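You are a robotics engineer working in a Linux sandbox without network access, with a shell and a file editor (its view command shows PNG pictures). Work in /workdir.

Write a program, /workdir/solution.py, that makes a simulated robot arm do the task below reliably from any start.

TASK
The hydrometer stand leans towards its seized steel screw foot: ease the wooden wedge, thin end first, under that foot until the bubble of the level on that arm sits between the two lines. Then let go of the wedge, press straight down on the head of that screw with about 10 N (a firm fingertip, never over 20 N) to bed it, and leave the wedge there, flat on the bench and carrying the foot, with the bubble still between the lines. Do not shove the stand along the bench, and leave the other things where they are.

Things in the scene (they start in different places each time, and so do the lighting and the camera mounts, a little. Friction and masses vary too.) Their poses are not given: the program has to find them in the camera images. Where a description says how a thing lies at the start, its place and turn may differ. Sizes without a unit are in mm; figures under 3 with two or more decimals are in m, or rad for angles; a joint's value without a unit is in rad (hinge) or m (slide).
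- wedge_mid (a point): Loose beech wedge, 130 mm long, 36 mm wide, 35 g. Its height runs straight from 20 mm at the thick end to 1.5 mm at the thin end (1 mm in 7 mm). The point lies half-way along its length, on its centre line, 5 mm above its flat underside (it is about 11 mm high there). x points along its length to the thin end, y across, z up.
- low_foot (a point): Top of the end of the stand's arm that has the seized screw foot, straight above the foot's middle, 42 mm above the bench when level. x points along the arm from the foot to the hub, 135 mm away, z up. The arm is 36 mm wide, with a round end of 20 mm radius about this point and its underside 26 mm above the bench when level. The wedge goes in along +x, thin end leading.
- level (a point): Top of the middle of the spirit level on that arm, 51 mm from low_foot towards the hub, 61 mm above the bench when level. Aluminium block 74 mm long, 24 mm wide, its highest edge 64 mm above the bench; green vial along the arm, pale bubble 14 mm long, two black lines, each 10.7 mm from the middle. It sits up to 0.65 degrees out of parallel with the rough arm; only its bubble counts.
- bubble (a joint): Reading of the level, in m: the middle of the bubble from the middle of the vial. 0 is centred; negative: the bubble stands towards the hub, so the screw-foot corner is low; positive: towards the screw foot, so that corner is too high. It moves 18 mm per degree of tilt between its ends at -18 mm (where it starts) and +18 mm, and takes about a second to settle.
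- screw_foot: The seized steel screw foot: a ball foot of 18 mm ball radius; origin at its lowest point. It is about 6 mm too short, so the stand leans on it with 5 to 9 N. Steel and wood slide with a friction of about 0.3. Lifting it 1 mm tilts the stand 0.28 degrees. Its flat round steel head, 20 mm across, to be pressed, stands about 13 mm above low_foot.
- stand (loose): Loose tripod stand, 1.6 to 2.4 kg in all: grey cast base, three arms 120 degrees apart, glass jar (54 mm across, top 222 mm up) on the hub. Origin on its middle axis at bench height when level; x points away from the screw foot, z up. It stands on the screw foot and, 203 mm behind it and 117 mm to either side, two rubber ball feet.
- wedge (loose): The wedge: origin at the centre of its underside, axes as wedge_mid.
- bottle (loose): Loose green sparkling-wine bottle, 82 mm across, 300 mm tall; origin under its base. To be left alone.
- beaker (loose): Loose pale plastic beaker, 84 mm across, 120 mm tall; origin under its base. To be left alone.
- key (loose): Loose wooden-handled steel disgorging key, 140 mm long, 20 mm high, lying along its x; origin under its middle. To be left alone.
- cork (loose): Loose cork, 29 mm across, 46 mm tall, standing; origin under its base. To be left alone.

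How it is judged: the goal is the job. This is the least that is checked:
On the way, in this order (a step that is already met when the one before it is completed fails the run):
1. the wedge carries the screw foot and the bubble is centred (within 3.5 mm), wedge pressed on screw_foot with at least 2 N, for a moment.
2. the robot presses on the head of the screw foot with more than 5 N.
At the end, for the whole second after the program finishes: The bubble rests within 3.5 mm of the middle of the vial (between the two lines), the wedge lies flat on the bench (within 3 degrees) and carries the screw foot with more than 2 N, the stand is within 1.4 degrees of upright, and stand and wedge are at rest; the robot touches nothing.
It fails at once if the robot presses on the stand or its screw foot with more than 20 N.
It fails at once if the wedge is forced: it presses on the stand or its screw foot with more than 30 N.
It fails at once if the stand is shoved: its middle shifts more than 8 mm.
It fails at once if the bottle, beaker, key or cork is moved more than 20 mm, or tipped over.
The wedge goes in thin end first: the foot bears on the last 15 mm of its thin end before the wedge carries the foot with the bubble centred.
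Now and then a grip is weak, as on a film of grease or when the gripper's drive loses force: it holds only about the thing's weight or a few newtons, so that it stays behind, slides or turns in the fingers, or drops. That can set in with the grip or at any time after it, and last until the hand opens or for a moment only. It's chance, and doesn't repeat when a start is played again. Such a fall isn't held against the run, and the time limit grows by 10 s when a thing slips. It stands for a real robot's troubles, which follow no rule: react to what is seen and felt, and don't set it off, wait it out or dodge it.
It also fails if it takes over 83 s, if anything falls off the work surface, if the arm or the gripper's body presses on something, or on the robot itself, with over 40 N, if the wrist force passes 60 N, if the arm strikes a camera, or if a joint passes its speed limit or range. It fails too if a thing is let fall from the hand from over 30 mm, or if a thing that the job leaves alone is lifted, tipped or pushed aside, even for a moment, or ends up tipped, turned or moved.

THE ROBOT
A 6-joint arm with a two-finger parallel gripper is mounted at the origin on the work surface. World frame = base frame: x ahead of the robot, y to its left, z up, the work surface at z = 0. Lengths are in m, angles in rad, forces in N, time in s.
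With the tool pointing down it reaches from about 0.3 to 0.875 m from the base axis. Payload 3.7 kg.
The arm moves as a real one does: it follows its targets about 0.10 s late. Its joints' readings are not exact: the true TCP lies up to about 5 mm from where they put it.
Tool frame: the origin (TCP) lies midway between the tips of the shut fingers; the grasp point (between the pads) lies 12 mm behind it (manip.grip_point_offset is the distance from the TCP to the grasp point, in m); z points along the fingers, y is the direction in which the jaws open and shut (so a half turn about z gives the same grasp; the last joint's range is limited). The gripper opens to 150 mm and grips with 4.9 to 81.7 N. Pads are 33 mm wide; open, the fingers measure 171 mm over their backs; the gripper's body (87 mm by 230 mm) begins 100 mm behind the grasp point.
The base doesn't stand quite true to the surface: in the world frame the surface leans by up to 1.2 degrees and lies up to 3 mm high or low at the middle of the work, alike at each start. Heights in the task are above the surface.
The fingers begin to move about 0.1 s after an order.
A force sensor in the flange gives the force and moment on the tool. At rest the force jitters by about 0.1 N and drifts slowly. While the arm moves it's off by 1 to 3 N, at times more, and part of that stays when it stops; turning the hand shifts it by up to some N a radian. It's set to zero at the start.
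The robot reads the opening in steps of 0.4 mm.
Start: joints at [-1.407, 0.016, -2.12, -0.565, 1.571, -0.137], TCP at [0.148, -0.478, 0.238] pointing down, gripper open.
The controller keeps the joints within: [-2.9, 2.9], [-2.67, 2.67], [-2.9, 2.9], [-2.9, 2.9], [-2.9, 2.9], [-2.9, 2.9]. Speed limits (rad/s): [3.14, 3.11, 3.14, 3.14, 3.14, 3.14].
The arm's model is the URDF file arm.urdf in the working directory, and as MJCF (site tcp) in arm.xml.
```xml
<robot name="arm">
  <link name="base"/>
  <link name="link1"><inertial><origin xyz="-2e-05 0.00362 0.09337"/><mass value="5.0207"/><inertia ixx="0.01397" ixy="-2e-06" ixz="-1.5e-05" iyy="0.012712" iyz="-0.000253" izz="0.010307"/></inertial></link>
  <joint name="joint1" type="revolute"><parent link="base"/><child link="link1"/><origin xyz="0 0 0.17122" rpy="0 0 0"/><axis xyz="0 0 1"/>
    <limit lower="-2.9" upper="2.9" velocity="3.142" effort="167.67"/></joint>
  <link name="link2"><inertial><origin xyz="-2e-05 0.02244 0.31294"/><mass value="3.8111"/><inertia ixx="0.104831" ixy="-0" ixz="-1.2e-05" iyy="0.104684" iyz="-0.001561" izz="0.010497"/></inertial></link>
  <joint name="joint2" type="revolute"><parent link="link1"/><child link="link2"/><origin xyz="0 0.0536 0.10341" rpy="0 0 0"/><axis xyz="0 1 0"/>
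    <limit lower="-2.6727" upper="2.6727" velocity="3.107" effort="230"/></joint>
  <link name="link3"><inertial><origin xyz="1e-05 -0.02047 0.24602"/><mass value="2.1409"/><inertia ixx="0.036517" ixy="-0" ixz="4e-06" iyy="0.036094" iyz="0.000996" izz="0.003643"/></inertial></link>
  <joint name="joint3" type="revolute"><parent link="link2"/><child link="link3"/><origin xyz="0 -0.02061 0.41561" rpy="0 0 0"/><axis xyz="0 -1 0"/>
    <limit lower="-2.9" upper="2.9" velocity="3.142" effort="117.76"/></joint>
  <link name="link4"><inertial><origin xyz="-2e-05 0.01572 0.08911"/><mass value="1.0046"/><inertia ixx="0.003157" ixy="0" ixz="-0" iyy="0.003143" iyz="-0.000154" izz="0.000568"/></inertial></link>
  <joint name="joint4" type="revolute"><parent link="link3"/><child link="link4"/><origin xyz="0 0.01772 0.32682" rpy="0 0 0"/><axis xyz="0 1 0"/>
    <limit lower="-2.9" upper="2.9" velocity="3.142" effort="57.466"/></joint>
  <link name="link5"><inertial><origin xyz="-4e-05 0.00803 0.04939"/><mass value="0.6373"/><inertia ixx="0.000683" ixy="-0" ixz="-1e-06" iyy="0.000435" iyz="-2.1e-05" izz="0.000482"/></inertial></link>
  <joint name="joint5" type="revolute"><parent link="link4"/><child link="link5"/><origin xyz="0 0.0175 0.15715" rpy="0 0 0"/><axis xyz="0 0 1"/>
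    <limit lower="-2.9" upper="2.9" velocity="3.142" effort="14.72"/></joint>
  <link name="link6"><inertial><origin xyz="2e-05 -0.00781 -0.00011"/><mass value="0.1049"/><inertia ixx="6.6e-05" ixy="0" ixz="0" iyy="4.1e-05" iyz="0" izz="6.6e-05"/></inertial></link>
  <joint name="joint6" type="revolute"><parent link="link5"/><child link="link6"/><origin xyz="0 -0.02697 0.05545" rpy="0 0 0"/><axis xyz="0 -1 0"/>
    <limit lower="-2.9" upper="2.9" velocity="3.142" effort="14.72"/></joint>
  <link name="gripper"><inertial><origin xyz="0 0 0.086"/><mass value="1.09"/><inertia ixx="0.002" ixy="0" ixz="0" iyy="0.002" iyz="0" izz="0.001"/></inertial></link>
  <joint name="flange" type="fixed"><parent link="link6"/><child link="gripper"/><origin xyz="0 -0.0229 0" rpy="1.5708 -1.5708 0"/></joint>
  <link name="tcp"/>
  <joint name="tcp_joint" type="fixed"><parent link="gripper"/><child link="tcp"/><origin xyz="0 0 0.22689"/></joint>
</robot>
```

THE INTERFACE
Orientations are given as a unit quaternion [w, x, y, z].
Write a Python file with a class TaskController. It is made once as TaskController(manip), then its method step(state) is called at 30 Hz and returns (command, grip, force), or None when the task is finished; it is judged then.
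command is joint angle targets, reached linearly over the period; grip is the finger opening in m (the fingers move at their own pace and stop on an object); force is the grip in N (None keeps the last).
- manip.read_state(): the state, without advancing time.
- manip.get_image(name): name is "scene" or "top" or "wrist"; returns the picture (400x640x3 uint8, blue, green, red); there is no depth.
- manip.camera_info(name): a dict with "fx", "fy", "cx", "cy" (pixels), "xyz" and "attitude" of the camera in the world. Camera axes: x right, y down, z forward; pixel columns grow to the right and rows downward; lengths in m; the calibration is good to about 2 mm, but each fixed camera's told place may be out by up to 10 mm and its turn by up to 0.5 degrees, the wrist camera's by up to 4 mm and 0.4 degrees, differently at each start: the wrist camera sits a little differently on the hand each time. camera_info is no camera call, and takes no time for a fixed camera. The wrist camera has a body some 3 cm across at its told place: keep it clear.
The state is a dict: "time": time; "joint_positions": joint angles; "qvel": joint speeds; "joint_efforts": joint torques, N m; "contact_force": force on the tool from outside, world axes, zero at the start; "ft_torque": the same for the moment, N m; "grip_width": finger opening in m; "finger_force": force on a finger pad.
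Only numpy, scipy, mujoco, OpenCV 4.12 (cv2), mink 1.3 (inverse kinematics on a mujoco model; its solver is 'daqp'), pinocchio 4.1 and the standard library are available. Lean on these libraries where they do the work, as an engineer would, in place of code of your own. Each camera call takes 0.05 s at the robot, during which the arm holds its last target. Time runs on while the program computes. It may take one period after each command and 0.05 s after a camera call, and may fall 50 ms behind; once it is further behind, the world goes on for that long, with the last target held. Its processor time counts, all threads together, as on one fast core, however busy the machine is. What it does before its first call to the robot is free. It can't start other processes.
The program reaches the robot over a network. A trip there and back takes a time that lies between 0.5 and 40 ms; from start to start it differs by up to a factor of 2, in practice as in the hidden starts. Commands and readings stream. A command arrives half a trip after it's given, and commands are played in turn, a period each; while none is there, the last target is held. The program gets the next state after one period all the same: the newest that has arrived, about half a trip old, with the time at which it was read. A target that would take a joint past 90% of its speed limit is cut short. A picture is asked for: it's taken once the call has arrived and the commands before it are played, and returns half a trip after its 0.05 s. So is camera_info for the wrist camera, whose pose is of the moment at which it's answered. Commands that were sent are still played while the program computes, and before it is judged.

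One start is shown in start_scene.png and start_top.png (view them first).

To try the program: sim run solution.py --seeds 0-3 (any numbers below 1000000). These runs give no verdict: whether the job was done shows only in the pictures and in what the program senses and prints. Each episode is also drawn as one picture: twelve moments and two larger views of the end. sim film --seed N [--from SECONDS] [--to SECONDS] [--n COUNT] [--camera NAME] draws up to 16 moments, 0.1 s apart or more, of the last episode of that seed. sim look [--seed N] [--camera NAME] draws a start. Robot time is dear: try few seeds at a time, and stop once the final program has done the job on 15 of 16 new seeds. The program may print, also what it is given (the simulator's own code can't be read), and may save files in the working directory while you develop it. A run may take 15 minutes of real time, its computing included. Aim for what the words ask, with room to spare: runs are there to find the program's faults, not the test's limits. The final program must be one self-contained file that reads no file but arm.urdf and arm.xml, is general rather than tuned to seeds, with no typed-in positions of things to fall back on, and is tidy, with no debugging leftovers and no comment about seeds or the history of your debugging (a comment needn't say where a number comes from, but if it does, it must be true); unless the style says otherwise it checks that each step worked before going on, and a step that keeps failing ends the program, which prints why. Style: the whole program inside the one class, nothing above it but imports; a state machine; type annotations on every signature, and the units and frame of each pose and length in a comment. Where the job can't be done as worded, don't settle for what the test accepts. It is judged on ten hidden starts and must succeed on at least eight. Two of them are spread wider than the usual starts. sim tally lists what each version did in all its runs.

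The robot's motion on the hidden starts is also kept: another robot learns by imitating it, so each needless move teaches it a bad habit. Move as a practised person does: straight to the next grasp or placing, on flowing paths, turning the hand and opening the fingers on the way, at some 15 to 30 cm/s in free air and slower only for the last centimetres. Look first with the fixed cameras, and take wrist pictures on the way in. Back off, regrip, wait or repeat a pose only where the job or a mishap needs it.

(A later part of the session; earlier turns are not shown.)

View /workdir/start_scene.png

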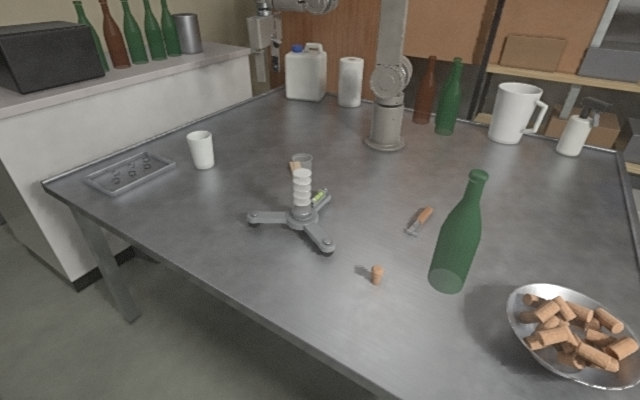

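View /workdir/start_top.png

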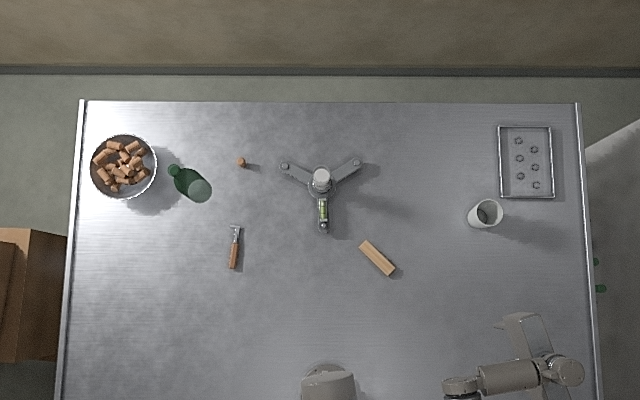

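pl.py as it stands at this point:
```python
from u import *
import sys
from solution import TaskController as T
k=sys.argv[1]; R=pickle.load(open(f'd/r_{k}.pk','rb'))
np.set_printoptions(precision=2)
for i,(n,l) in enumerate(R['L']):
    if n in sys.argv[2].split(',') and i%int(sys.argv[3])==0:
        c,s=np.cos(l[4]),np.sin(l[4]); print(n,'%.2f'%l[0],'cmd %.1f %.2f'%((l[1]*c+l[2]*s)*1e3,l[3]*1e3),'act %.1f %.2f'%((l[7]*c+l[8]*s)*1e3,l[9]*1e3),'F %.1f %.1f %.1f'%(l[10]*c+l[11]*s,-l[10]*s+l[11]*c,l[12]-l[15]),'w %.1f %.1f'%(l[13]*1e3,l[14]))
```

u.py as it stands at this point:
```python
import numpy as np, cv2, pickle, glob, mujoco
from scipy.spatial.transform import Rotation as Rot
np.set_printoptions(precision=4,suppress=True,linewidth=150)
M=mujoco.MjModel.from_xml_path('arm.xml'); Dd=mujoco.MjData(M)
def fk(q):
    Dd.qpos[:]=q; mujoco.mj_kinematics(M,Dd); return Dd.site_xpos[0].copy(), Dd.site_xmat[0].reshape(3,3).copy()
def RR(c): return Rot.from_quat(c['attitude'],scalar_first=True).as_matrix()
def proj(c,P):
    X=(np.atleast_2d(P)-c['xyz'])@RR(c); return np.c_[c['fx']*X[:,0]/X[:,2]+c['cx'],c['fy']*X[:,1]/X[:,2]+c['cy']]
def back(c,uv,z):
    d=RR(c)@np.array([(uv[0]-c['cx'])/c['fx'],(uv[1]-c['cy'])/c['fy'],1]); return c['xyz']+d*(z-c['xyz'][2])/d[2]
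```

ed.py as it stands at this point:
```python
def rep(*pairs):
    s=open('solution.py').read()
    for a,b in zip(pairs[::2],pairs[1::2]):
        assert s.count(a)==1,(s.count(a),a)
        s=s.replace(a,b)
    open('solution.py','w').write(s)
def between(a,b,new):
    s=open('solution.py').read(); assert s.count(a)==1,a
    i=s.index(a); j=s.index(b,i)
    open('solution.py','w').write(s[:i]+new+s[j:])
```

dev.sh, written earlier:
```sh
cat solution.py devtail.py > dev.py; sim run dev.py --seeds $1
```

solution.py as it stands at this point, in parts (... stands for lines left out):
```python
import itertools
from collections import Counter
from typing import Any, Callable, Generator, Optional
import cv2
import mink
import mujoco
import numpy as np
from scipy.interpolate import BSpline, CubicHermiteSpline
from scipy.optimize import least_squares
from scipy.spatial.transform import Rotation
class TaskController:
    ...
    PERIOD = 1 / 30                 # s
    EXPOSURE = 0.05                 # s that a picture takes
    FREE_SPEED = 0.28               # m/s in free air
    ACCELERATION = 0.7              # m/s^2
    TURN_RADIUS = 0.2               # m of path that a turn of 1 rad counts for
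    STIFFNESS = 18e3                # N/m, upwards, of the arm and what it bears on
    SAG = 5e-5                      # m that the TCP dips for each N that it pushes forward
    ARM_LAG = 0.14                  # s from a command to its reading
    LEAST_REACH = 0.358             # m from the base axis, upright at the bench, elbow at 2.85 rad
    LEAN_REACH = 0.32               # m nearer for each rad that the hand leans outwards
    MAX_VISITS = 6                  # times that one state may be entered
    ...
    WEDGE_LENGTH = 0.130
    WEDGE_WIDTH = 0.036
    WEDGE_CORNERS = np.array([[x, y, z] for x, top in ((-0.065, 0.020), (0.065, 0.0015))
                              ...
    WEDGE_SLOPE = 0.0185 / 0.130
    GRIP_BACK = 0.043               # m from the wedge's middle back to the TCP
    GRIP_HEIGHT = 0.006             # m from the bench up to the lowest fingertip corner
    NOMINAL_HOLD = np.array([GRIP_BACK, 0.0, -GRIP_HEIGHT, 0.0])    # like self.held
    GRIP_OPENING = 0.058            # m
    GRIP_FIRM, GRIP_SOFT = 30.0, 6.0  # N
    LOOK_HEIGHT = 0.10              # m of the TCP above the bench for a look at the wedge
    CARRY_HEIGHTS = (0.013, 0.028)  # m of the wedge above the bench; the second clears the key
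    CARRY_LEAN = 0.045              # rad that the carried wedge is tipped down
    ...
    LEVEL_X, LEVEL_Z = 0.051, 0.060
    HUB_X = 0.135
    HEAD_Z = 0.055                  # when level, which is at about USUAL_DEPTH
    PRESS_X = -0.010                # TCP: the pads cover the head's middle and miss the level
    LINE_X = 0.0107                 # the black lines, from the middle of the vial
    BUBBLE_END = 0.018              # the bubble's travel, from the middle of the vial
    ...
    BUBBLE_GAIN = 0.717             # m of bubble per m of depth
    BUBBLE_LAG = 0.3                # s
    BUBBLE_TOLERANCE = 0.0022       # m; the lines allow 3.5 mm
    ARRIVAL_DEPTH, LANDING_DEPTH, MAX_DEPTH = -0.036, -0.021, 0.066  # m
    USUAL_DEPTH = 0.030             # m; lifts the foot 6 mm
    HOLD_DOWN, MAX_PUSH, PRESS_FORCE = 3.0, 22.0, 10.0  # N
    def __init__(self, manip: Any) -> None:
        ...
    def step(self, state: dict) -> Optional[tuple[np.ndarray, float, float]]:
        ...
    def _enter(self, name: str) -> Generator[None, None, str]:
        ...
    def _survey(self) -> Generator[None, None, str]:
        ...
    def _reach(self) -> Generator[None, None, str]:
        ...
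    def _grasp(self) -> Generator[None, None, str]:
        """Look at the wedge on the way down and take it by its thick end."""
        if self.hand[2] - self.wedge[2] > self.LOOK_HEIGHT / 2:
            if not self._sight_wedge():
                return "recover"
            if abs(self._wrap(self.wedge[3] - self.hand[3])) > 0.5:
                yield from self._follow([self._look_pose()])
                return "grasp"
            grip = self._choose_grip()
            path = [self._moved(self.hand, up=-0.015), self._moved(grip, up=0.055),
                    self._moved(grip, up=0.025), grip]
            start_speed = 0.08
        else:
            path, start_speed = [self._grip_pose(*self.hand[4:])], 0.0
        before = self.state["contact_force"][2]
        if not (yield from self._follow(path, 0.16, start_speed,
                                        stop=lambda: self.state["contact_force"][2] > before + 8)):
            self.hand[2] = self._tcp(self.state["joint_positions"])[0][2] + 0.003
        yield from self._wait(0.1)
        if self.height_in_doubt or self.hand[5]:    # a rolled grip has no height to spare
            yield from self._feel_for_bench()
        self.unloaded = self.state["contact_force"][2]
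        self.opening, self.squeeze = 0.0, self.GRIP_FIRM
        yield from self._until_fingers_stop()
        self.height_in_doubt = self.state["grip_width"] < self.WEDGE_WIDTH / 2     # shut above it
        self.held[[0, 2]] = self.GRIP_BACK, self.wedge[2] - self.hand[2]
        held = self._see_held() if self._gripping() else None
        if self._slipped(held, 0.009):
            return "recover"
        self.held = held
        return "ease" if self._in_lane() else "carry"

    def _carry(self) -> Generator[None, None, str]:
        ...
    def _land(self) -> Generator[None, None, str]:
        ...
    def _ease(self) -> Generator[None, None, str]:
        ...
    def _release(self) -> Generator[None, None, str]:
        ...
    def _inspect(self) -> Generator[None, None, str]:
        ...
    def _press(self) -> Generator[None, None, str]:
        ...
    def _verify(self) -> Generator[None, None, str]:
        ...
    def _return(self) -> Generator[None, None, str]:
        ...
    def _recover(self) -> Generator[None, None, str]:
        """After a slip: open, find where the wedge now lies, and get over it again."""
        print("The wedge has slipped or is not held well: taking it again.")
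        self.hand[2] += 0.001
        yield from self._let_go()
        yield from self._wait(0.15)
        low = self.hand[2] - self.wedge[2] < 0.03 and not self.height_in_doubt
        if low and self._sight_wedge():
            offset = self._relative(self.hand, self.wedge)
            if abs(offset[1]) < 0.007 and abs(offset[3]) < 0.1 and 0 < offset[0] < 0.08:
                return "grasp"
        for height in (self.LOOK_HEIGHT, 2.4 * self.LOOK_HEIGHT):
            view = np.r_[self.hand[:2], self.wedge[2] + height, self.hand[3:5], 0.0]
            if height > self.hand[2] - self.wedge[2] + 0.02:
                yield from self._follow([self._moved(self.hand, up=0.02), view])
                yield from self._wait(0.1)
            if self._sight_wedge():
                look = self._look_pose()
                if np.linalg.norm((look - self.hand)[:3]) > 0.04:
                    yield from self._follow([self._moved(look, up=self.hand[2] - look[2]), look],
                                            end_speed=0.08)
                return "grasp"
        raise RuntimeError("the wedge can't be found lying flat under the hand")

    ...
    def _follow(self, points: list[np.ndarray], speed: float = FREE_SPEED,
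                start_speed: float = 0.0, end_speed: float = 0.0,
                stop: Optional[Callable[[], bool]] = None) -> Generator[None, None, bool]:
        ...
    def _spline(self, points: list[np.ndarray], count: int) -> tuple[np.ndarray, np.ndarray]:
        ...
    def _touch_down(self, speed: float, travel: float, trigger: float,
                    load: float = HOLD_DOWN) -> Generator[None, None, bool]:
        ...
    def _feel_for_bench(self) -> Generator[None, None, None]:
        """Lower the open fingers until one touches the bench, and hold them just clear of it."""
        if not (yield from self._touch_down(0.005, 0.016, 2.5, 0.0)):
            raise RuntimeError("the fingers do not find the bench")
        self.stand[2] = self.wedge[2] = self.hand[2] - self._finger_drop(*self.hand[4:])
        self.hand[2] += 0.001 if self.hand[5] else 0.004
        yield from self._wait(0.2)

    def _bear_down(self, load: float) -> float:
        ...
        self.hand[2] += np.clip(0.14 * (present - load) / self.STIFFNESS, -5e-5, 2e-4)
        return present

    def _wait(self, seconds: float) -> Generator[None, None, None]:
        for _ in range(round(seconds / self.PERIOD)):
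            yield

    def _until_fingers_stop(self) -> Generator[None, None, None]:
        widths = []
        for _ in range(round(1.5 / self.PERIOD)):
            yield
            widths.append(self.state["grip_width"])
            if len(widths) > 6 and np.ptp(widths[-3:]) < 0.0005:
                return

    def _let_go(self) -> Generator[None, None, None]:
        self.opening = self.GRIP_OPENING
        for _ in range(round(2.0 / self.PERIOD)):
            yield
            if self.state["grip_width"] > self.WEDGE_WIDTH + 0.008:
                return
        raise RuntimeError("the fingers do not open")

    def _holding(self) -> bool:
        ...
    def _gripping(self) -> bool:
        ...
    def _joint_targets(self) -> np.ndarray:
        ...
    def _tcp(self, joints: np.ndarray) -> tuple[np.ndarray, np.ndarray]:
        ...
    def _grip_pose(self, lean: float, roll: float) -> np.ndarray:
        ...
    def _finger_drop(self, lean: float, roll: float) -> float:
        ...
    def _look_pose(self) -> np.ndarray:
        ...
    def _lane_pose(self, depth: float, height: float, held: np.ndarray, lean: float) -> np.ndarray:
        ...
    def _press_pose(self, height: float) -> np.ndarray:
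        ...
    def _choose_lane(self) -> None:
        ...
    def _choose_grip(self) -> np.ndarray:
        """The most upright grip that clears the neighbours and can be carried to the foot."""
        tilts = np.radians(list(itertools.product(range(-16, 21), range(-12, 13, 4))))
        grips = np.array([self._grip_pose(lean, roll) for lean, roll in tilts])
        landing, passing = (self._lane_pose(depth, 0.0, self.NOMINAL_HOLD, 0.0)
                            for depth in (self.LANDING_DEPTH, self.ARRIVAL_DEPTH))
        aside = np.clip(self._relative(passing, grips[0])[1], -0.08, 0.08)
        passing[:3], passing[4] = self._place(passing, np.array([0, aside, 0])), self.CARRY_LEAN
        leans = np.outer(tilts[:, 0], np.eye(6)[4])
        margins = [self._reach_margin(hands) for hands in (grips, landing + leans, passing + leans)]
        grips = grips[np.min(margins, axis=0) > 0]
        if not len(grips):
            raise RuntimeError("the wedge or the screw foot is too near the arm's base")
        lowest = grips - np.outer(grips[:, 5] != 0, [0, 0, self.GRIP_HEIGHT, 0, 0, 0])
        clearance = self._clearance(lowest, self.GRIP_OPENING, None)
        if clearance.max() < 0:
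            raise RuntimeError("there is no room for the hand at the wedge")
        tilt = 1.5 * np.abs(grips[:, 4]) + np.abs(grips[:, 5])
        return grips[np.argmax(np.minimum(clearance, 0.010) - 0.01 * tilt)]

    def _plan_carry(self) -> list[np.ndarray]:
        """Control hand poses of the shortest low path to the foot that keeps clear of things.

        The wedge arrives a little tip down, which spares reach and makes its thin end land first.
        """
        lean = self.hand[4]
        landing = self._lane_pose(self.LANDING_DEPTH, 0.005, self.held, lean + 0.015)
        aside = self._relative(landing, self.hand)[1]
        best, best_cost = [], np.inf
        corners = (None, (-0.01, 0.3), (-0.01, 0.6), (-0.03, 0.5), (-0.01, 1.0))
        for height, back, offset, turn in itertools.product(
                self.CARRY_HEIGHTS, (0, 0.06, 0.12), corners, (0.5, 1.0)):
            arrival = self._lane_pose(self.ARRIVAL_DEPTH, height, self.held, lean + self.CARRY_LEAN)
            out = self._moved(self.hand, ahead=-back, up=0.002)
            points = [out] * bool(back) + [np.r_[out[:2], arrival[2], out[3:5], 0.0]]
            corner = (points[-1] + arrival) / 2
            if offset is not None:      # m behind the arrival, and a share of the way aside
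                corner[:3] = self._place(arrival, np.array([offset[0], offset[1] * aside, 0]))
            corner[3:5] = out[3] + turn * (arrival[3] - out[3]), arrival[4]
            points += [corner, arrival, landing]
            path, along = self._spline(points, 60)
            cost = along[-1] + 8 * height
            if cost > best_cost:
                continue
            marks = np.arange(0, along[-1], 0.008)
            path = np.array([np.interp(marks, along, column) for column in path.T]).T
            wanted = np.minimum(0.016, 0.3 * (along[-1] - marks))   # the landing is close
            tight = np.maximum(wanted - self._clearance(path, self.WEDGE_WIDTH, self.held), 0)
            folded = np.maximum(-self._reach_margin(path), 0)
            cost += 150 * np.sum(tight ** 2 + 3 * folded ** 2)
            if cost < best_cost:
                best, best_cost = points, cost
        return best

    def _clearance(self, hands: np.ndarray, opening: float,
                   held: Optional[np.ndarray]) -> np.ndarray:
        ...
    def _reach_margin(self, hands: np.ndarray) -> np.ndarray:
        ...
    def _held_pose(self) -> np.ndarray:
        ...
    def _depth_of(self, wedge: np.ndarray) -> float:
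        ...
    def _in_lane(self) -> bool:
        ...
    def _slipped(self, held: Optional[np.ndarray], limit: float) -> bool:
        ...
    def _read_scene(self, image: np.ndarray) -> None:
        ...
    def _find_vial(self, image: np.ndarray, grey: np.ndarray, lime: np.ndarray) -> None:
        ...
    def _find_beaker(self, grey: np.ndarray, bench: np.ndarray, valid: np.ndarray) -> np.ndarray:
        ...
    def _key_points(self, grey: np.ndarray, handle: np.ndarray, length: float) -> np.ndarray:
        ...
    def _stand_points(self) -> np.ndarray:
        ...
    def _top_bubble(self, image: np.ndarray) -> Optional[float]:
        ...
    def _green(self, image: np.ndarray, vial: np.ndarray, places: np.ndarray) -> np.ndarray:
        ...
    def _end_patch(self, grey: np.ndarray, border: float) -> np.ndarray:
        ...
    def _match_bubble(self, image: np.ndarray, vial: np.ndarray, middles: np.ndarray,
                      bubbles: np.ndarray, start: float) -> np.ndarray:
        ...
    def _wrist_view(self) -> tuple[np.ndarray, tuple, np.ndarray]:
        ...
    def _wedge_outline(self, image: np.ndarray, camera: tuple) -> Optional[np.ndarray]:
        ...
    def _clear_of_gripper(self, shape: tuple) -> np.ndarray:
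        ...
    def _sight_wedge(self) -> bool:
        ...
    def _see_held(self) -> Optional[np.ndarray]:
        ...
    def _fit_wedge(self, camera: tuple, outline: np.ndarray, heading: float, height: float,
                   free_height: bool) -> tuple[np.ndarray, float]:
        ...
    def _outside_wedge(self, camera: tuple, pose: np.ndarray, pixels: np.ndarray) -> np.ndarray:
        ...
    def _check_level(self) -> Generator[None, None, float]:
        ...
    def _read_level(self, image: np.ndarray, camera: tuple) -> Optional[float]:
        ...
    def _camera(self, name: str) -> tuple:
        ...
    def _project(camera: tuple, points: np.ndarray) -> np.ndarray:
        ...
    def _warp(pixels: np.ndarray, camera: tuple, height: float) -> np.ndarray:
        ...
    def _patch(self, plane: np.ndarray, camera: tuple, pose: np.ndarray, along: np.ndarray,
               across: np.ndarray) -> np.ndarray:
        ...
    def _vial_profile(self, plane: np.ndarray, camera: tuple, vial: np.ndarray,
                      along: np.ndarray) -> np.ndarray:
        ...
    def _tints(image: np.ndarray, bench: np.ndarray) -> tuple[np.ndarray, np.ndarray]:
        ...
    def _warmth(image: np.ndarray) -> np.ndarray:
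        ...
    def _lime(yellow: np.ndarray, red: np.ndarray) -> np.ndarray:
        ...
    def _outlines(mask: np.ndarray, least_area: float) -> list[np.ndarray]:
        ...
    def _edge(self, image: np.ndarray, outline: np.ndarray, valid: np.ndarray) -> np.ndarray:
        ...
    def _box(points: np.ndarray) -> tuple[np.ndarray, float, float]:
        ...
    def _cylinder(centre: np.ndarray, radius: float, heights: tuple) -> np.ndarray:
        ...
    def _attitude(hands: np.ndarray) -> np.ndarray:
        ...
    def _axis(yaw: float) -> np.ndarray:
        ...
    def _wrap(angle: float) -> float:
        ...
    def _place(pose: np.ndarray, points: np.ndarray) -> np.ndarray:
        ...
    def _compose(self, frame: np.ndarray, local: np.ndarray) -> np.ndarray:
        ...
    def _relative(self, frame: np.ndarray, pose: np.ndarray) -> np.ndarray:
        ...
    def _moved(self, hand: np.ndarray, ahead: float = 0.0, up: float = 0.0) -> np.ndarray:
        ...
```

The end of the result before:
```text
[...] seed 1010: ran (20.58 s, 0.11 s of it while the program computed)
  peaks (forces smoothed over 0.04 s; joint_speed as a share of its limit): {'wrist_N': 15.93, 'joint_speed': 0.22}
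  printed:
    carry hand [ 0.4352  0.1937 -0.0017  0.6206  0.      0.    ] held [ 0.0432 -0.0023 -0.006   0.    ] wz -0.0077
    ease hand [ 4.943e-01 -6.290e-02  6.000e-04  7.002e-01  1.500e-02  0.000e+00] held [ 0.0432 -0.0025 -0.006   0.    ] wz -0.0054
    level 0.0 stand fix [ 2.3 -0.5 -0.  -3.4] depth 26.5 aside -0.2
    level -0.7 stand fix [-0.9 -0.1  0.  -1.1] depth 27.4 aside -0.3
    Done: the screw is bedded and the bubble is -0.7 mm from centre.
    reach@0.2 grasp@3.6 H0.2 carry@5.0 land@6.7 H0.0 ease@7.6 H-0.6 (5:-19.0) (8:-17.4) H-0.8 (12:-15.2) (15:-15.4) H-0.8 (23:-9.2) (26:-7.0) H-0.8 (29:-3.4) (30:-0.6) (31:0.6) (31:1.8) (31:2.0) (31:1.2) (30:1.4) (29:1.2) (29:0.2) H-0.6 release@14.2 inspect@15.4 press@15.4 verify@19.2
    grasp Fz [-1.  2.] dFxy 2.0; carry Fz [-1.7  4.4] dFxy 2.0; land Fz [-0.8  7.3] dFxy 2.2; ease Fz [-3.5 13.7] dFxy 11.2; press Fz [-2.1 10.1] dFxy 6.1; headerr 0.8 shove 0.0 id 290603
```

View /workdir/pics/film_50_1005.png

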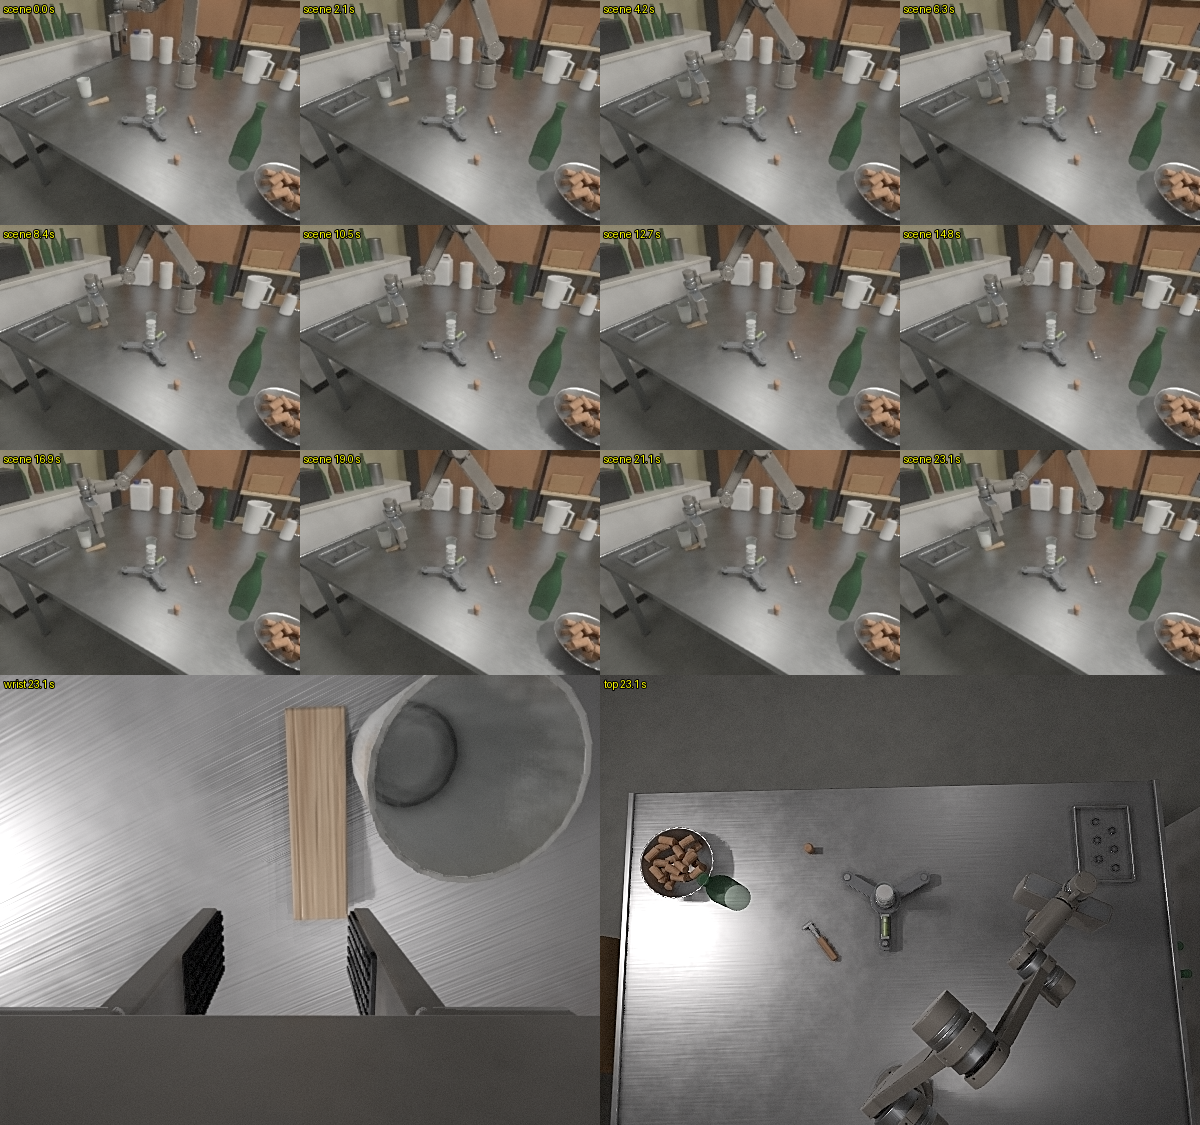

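```bash
cd /workdir; python3 pl.py 298948 grasp 3 | awk '$2>3.2 && $2<5.7'; python3 - <<'E'
from u import *
from solution import TaskController as T
R=pickle.load(open('d/r_298948.pk','rb'))
L=R['L']
for i in range(1,len(L)):
    if L[i][0]=='recover' and L[i-1][0]=='grasp': print(L[i-1][1][1:7])
t=T(None); t.top=R['top']; t._read_scene(R['P'][0]['im']); print(t.wedge,t.obstacles[-60:].mean(0), t._relative(t._grip_pose(0,0),np.r_[t.obstacles[-60:].mean(0),0]))
for lean in (-12,-8,-4,0,4,8):
    g=np.array([t._grip_pose(*np.radians([lean,r])) for r in (0,-2,-4,-6,-8,-12)]); print(lean,t._clearance(g,.058,None)*1e3)
E
sim film --seed 1005 --from 4.6 --to 5.7 --n 8 --camera wrist
```

```text
grasp 3.24 cmd 619.7 13.33 act 619.3 13.55 F 0.3 -1.0 0.2 w 58.0 0.0
grasp 3.34 cmd 619.7 12.83 act 619.9 13.81 F 0.8 -0.3 0.1 w 58.0 0.0
grasp 3.44 cmd 619.7 12.33 act 620.2 13.95 F 0.5 -0.4 0.1 w 58.0 0.0
grasp 3.54 cmd 619.7 11.83 act 620.3 13.56 F 0.7 -0.3 -0.3 w 58.0 0.0
grasp 3.64 cmd 619.7 11.33 act 620.2 12.75 F 0.6 -0.7 -0.0 w 58.0 0.0
grasp 3.74 cmd 619.7 10.83 act 619.9 11.88 F 0.7 -0.3 0.3 w 58.0 0.0
grasp 3.84 cmd 619.7 10.33 act 619.8 11.18 F 0.4 -0.6 0.5 w 58.0 0.0
grasp 3.94 cmd 619.7 9.83 act 619.8 10.63 F 0.9 -0.3 0.6 w 58.0 0.0
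grasp 4.04 cmd 619.7 9.33 act 619.8 10.09 F 0.7 0.0 0.8 w 58.0 0.0
grasp 4.14 cmd 619.7 8.83 act 619.7 9.56 F 0.7 -0.3 0.2 w 58.0 0.0
grasp 4.24 cmd 619.7 8.33 act 619.7 9.03 F 0.8 -0.1 0.7 w 58.0 0.0
grasp 4.34 cmd 619.7 7.83 act 619.8 8.58 F 0.5 -0.4 0.8 w 58.0 0.0
grasp 4.44 cmd 619.7 7.33 act 619.7 8.03 F 0.4 0.1 0.3 w 58.0 0.0
grasp 4.54 cmd 619.7 6.83 act 619.7 7.55 F 0.4 0.1 1.0 w 58.0 0.1
grasp 4.64 cmd 619.7 7.32 act 619.9 7.26 F -1.5 0.2 4.8 w 58.0 1.9
grasp 4.74 cmd 619.7 8.32 act 619.9 7.19 F -2.1 0.2 5.8 w 58.0 2.5
grasp 4.84 cmd 619.7 8.32 act 619.9 7.22 F -1.5 0.2 4.8 w 58.0 2.0
grasp 4.94 cmd 619.7 8.32 act 619.7 7.51 F 1.4 0.1 0.0 w 58.0 0.3
grasp 5.04 cmd 619.7 8.32 act 619.5 7.57 F 1.1 -0.3 -0.4 w 58.0 0.1
grasp 5.14 cmd 619.7 8.32 act 619.5 7.71 F 1.0 -0.4 -1.2 w 49.7 0.0
grasp 5.24 cmd 619.7 8.32 act 619.7 8.15 F -1.1 3.8 15.6 w 34.9 32.1
grasp 5.34 cmd 619.7 8.32 act 622.8 11.74 F -1.7 4.7 18.6 w 20.5 30.0
grasp 5.44 cmd 619.7 8.32 act 622.5 11.74 F -0.5 1.9 20.2 w 5.8 20.0
grasp 5.54 cmd 619.7 8.32 act 623.1 12.15 F -0.4 6.7 20.2 w 1.1 20.8
[ 0.5134 -0.3502  0.0083 -0.5232  0.1571 -0.2094]
[ 0.5015 -0.3708  0.0082 -0.4741  0.1571 -0.2094]
[ 0.4927 -0.3895  0.0082 -0.4442  0.1571 -0.2094]
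[ 0.4848 -0.4079  0.0081 -0.4183  0.1571 -0.2094]
[ 0.5406 -0.381   0.     -0.5133] [ 0.5146 -0.5097  0.0833] [ 0.0835 -0.1248  0.0773  0.5133]
-12 [20.3954 19.2567 22.7471 27.9043 33.1618 43.2206]
-8 [13.4597 12.6974 17.2926 22.3958 27.3477 37.2753]
-4 [ 6.0907  8.8389 12.2641 16.8962 21.8895 31.1787]
0 [ 1.8521  2.537   7.7022 11.8409 16.8512 25.457 ]
4 [-4.2377  0.7863  4.668   9.5548 12.6963 22.4007]
8 [-6.4401 -1.8318  2.9012  5.4706 10.1424 19.2071]
picture: /workdir/pics/part_3_1005.png
```

```bash
cd /workdir; cat > e18.py <<'E'
from ed import *
between('        tilts = np.radians(list(','    def _plan_carry','''        landing, passing = (self._lane_pose(depth, 0.0, self.NOMINAL_HOLD, 0.0)
                            for depth in (self.LANDING_DEPTH, self.ARRIVAL_DEPTH))
        aside = np.clip(self._relative(passing, self._grip_pose(0.0, 0.0))[1], -0.08, 0.08)
        passing[:3], passing[4] = self._place(passing, np.array([0, aside, 0])), self.CARRY_LEAN
        # Rolling lifts one end of the wide body over a neighbour, but is the poorer grip.
        for rolls, needed in (((0,), 0.008), (range(-10, 11, 2), 0.0)):
            tilts = np.radians(list(itertools.product(range(-14, 19), rolls)))
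            grips = np.array([self._grip_pose(lean, roll) for lean, roll in tilts])
            leans = np.outer(tilts[:, 0], np.eye(6)[4])
            reach = np.min([self._reach_margin(hands)
                            for hands in (grips, landing + leans, passing + leans)], axis=0)
            lowest = grips - np.outer(tilts[:, 1] != 0, [0, 0, self.GRIP_HEIGHT, 0, 0, 0])
            clearance = np.where(reach > 0, self._clearance(lowest, self.GRIP_OPENING, None), -1.0)
            best = np.argmax(np.minimum(clearance, 0.012) - 0.015 * np.abs(tilts).sum(axis=1))
            if clearance[best] > needed:
                return grips[best]
        raise RuntimeError("there is no room for the hand at the wedge")

''')
between('    def _until_fingers_stop','    def _let_go','''    def _take_hold(self) -> Generator[None, None, None]:
        """Shut the fingers until they stop; a rolled hand sinks as its lower finger draws in."""
        self.opening, self.squeeze = 0.0, self.GRIP_FIRM
        sink = (self.GRIP_OPENING - self.WEDGE_WIDTH) / 2 * abs(np.sin(self.hand[5]))   # m
        widths = []
        for tick in range(round(1.5 / self.PERIOD)):
            self.hand[2] -= sink / 4 * (tick < 4)
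            yield
            widths.append(self.state["grip_width"])
            if len(widths) > 6 and np.ptp(widths[-3:]) < 0.0005:
                return

''')
rep('''        self.opening, self.squeeze = 0.0, self.GRIP_FIRM
        yield from self._until_fingers_stop()
''','''        yield from self._take_hold()
''',
'''        self.hand[2] += 0.001
        yield from self._let_go()''','''        self.hand[2] += 0.003 if self.hand[5] else 0.001    # keep the opening fingers off the bench
        yield from self._let_go()''')
E
python3 e18.py; OMP_NUM_THREADS=1 python3 t3.py 183 219 21 | grep -E '^(lean|roll|gcl|ccl|reach|[0-9])'; for s in 1005 56 131 207; do sh dev.sh $s | grep -v -E 'drawn|^1 run'; done
```

```text
183 the way to the screw foot is blocked
219 the way to the screw foot is blocked
lean [-14.    -1.86   0.     0.     5.    11.    16.  ] [258. 207.  73.  83.  56. 166.] [-14. -13.  -9.  -6.  -2.  -2.]
roll [-10.  -8.   0.   0.   0.   0.   8.] [ 56. 131.  94.  72.  83. 166.] [-10. -10. -10. -10.  -8.  -8.]
gcl [0.0075 0.0127 0.024  0.0997 1.     1.     1.    ] [ 56. 258. 207. 121. 150. 204.] [0.0075 0.0087 0.0107 0.0113 0.0119 0.0127]
ccl [-0.0018  0.0049  0.008   0.0119  0.0178  0.0239  0.0262] [179. 128.  74.  47.  45. 259.] [-0.0018 -0.0005  0.0039  0.0043  0.0047  0.0048]
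reach [0.0007 0.0035 0.0064 0.0428 0.1012 0.1336 0.1764] [188. 128. 213.  86. 140. 170.] [0.0007 0.0024 0.003  0.003  0.0032 0.0035]
seed 1005: ran (25.03 s, 0.23 s of it while the program computed)
  peaks (forces smoothed over 0.04 s; joint_speed as a share of its limit): {'wrist_N': 24.75, 'joint_speed': 0.22}
  printed:
    carry hand [ 0.5134 -0.3502  0.0051 -0.5233  0.1571 -0.1745] held [ 0.0416 -0.001  -0.0077  0.    ] wz -0.0026
    The wedge has slipped or is not held well: taking it again.
    ease hand [ 0.3103  0.0436  0.0062 -0.0297  0.1721  0.    ] held [ 0.043  -0.0018 -0.0088  0.    ] wz -0.0026
    level 0.7 stand fix [ 2.9  0.8 -0.  -4.9] depth 20.1 aside 2.8
    level 0.1 stand fix [-0.4  0.4  0.  -3.2] depth 20.5 aside 3.2
    Done: the screw is bedded and the bubble is +0.1 mm from centre.
    reach@0.2 grasp@2.2 H-1.4 carry@5.3 land@8.0 H-2.2 recover@10.1 grasp@10.5 H0.0 ease@11.2 H0.2 (5:-16.8) (8:-16.2) H0.2 (12:-10.0) (15:-8.4) (19:-8.0) H0.2 (21:-5.2) (22:-2.0) (24:-0.8) (25:0.2) (25:0.4) (25:1.4) (25:1.2) (25:1.8) (25:1.6) (24:1.0) (23:0.4) (23:0.2) H-0.2 release@18.0 inspect@19.3 press@19.3 verify@23.7
    grasp Fz [-1.6  9.1] dFxy 2.9; carry Fz [-3.   4.7] dFxy 4.3; land Fz [-0.7  7.7] dFxy 1.7; ease Fz [-0.8 25.2] dFxy 9.6; press Fz [-2.2 10.1] dFxy 5.7; headerr -3.0 shove -0.1 id 298948
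seed 56: ran (23.61 s, 0.11 s of it while the program computed)
  peaks (forces smoothed over 0.04 s; joint_speed as a share of its limit): {'wrist_N': 18.45, 'joint_speed': 0.51}
  printed:
    carry hand [ 0.5646 -0.3908  0.0048  0.1141 -0.1047 -0.1745] held [ 0.0432 -0.0011 -0.0069  0.    ] wz -0.0021
    The wedge has slipped or is not held well: taking it again.
    ease hand [ 0.382  -0.0735  0.0053  0.2621 -0.0897  0.    ] held [ 0.0436 -0.0027 -0.0075  0.    ] wz -0.0021
    level 1.9 stand fix [ 1.8 -1.8 -0.  -1. ] depth 44.8 aside 1.9
    level 1.2 stand fix [-0.2  0.2  0.  -2.9] depth 45.0 aside 2.2
    Done: the screw is bedded and the bubble is +1.2 mm from centre.
    reach@0.2 grasp@2.5 H0.2 carry@5.1 land@7.3 H-1.2 recover@9.2 grasp@9.7 H0.6 ease@10.3 H0.0 (6:-20.0) (9:-19.4) H0.0 (13:-19.8) (16:-20.0) H0.0 (24:-19.2) (27:-16.6) H0.0 (31:-12.6) (35:-11.0) (38:-9.4) H0.0 (41:-6.4) (44:-4.2) (45:-2.2) (46:-0.8) (47:0.4) H0.0 release@16.7 inspect@17.8 press@17.8 verify@22.2
    grasp Fz [-1.8  5.2] dFxy 4.3; carry Fz [-1.4  7.7] dFxy 2.4; land Fz [-0.5  8. ] dFxy 2.4; ease Fz [-0.4 18.2] dFxy 12.1; press Fz [-1.7 10. ] dFxy 5.9; headerr -2.8 shove 0.3 id 302432
seed 131: ran (22.55 s, 0.15 s of it while the program computed)
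  peaks (forces smoothed over 0.04 s; joint_speed as a share of its limit): {'wrist_N': 16.04, 'joint_speed': 0.34}
  printed:
    carry hand [ 0.4942 -0.4135  0.0035  0.3546  0.0524 -0.1745] held [ 0.0432  0.0007 -0.006   0.    ] wz -0.0025
    The wedge has slipped or is not held well: taking it again.
    ease hand [ 0.3657  0.1283  0.0046 -0.3206  0.0674  0.    ] held [ 0.0424 -0.     -0.0071  0.    ] wz -0.0025
    level 0.0 stand fix [ 1.4 -0.8  0.  13.8] depth 17.6 aside 0.4
    level -0.3 stand fix [-0.   0.1  0.  -1.8] depth 17.6 aside 0.5
    Done: the screw is bedded and the bubble is -0.3 mm from centre.
    reach@0.2 grasp@2.4 H0.2 carry@5.0 land@8.2 H-1.8 recover@10.3 grasp@10.7 H-0.6 ease@11.4 H0.0 (5:-16.4) (9:-10.8) H0.0 (12:-8.0) (16:-5.0) (17:-3.2) (18:-2.4) (19:-1.4) H0.0 release@15.5 inspect@16.7 press@16.7 verify@21.2
    grasp Fz [-2.5  7.4] dFxy 3.0; carry Fz [-1.4 11.2] dFxy 3.0; land Fz [-0.5  7. ] dFxy 1.3; ease Fz [ 0.8 14.6] dFxy 8.6; press Fz [-2.2 10. ] dFxy 5.9; headerr -3.1 shove -0.3 id 274200
seed 207: ran (22.56 s, 0.1 s of it while the program computed)
  peaks (forces smoothed over 0.04 s; joint_speed as a share of its limit): {'wrist_N': 11.49, 'joint_speed': 0.66}
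  printed:
    carry hand [ 0.5379  0.3347  0.0011 -0.0271 -0.1745  0.1047] held [ 0.0432 -0.0001 -0.0064  0.    ] wz -0.0053
    The wedge has slipped or is not held well: taking it again.
    ease hand [ 0.4059  0.0705  0.0034 -0.1288 -0.1595  0.    ] held [ 0.0426  0.0009 -0.0086  0.    ] wz -0.0053
    level 0.6 stand fix [ 1.6  1.7  0.  -4.1] depth 35.5 aside -0.8
    level 0.2 stand fix [ 0.4 -0.3  0.  -2.4] depth 35.1 aside -1.2
    Done: the screw is bedded and the bubble is +0.2 mm from centre.
    reach@0.2 grasp@4.0 H0.2 carry@6.6 land@8.4 H-0.4 recover@9.7 grasp@10.1 H-0.4 ease@10.7 H0.0 (6:-18.6) H0.0 (13:-19.0) (17:-17.6) H0.0 (21:-15.0) (24:-12.0) (28:-10.0) H0.0 (31:-7.4) (34:-4.8) (36:-3.0) (37:-1.0) (37:0.0) H0.0 release@16.3 inspect@17.4 press@17.4 verify@21.2
    grasp Fz [-1.7  6.1] dFxy 4.1; carry Fz [-1.4  5. ] dFxy 2.6; land Fz [-0.5  7.5] dFxy 2.5; ease Fz [-0.7 11.3] dFxy 8.6; press Fz [-1.9 10. ] dFxy 6.1; headerr 0.3 shove 0.8 id 301028
```

```bash
cd /workdir; awk 'length>100{print FNR": "$0}' solution.py; sim run solution.py --seeds 2000-2015 | grep -v drawn; sim tally | tail -4; python3 - <<'E'
import cv2,numpy as np,glob,ast
I=[]
for s in range(2000,2016):
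    im=cv2.imread(glob.glob(f'pics/film_*_{s}.png')[0]); I.append(np.hstack([im[700:1000,200:380],im[790:1090,740:1080]]))
cv2.imwrite('m.png',np.vstack([np.hstack(I[k*4:k*4+4]) for k in range(4)]))
t=ast.parse(open('solution.py').read()); print([type(n).__name__ for n in t.body])
src=open('solution.py').read()
for f in ast.walk(t):
    if isinstance(f,ast.FunctionDef):
        if f.returns is None or any(a.annotation is None for a in f.args.args if a.arg!='self'): print('unannotated',f.name)
        if src.count(f.name)<2: print('unused',f.name)
E
```

View /workdir/m.png

```text
seed 2000: ran (20.69 s, 0.07 s of it while the program computed)
  peaks (forces smoothed over 0.04 s; joint_speed as a share of its limit): {'wrist_N': 14.71, 'joint_speed': 0.28}
  printed:
    The wedge has slipped or is not held well: taking it again.
    Done: the screw is bedded and the bubble is +0.2 mm from centre.
seed 2001: ran (20.96 s)
  peaks (forces smoothed over 0.04 s; joint_speed as a share of its limit): {'wrist_N': 16.83, 'joint_speed': 0.29}
  printed:
    Done: the screw is bedded and the bubble is -0.8 mm from centre.
seed 2002: ran (20.39 s, 0.07 s of it while the program computed)
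  peaks (forces smoothed over 0.04 s; joint_speed as a share of its limit): {'wrist_N': 11.88, 'joint_speed': 0.25}
  printed:
    Done: the screw is bedded and the bubble is +0.0 mm from centre.
seed 2003: ran (21.22 s, 0.07 s of it while the program computed)
  peaks (forces smoothed over 0.04 s; joint_speed as a share of its limit): {'wrist_N': 11.56, 'joint_speed': 0.27}
  printed:
    Done: the screw is bedded and the bubble is +0.4 mm from centre.
seed 2004: ran (17.53 s, 0.05 s of it while the program computed)
  peaks (forces smoothed over 0.04 s; joint_speed as a share of its limit): {'wrist_N': 11.47, 'joint_speed': 0.28}
  printed:
    Done: the screw is bedded and the bubble is -0.1 mm from centre.
seed 2005: ran (22.22 s, 0.06 s of it while the program computed)
  peaks (forces smoothed over 0.04 s; joint_speed as a share of its limit): {'wrist_N': 14.71, 'joint_speed': 0.29}
  printed:
    The wedge has slipped or is not held well: taking it again.
    Done: the screw is bedded and the bubble is -0.2 mm from centre.
seed 2006: ran (18.96 s, 0.06 s of it while the program computed)
  peaks (forces smoothed over 0.04 s; joint_speed as a share of its limit): {'wrist_N': 13.67, 'joint_speed': 0.27}
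  printed:
    Done: the screw is bedded and the bubble is +1.0 mm from centre.
seed 2007: ran (5.87 s, 0.05 s of it while the program computed)
  peaks (forces smoothed over 0.04 s; joint_speed as a share of its limit): {'wrist_N': 26.62, 'joint_speed': 0.26}
  printed:
    Stopped: the hand ran into something.
seed 2008: ran (19.22 s, 0.06 s of it while the program computed)
  peaks (forces smoothed over 0.04 s; joint_speed as a share of its limit): {'wrist_N': 19.3, 'joint_speed': 0.23}
  printed:
    Done: the screw is bedded and the bubble is -0.5 mm from centre.
seed 2009: ran (20.91 s, 0.06 s of it while the program computed)
  peaks (forces smoothed over 0.04 s; joint_speed as a share of its limit): {'wrist_N': 14.2, 'joint_speed': 0.26}
  printed:
    Done: the screw is bedded and the bubble is +0.5 mm from centre.
seed 2010: ran (19.25 s, 0.06 s of it while the program computed)
  peaks (forces smoothed over 0.04 s; joint_speed as a share of its limit): {'wrist_N': 11.7, 'joint_speed': 0.25}
  printed:
    Done: the screw is bedded and the bubble is +1.0 mm from centre.
seed 2011: ran (22.03 s, 0.07 s of it while the program computed)
  peaks (forces smoothed over 0.04 s; joint_speed as a share of its limit): {'wrist_N': 11.97, 'joint_speed': 0.25}
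  printed:
    The wedge has slipped or is not held well: taking it again.
    Done: the screw is bedded and the bubble is -2.6 mm from centre.
seed 2012: ran (19.55 s, 0.05 s of it while the program computed)
  peaks (forces smoothed over 0.04 s; joint_speed as a share of its limit): {'wrist_N': 11.9, 'joint_speed': 0.27}
  printed:
    Done: the screw is bedded and the bubble is -0.2 mm from centre.
seed 2013: ran (20.69 s, 0.05 s of it while the program computed)
  peaks (forces smoothed over 0.04 s; joint_speed as a share of its limit): {'wrist_N': 11.19, 'joint_speed': 0.26}
  printed:
    The wedge has slipped or is not held well: taking it again.
    Done: the screw is bedded and the bubble is +0.7 mm from centre.
seed 2014: ran (16.76 s, 0.05 s of it while the program computed)
  peaks (forces smoothed over 0.04 s; joint_speed as a share of its limit): {'wrist_N': 11.69, 'joint_speed': 0.24}
  printed:
    Done: the screw is bedded and the bubble is +0.1 mm from centre.
seed 2015: ran (21.62 s, 0.06 s of it while the program computed)
  peaks (forces smoothed over 0.04 s; joint_speed as a share of its limit): {'wrist_N': 10.51, 'joint_speed': 0.32}
  printed:
    The wedge has slipped or is not held well: taking it again.
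    Done: the screw is bedded and the bubble is -1.2 mm from centre.
16 run
version 16, solution.py: 16 runs, on seeds 1000-1015; peak wrist force 27 N, highest fall 0 mm, largest shift of a thing to be left alone 9 mm
version 17, dev.py: 5 runs, on seeds 1002,1005,1009-1010,1013; peak wrist force 24 N, highest fall 0 mm, largest shift of a thing to be left alone 9 mm
version 18, dev.py: 4 runs, on seeds 56,131,207,1005; peak wrist force 25 N, highest fall 0 mm, largest shift of a thing to be left alone 9 mm
version 19, solution.py as it stands: 16 runs, on seeds 2000-2015; peak wrist force 27 N, highest fall 0 mm, largest shift of a thing to be left alone 10 mm
['Import', 'ImportFrom', 'ImportFrom', 'Import', 'Import', 'Import', 'Import', 'ImportFrom', 'ImportFrom', 'ImportFrom', 'ClassDef']
unused __init__
```

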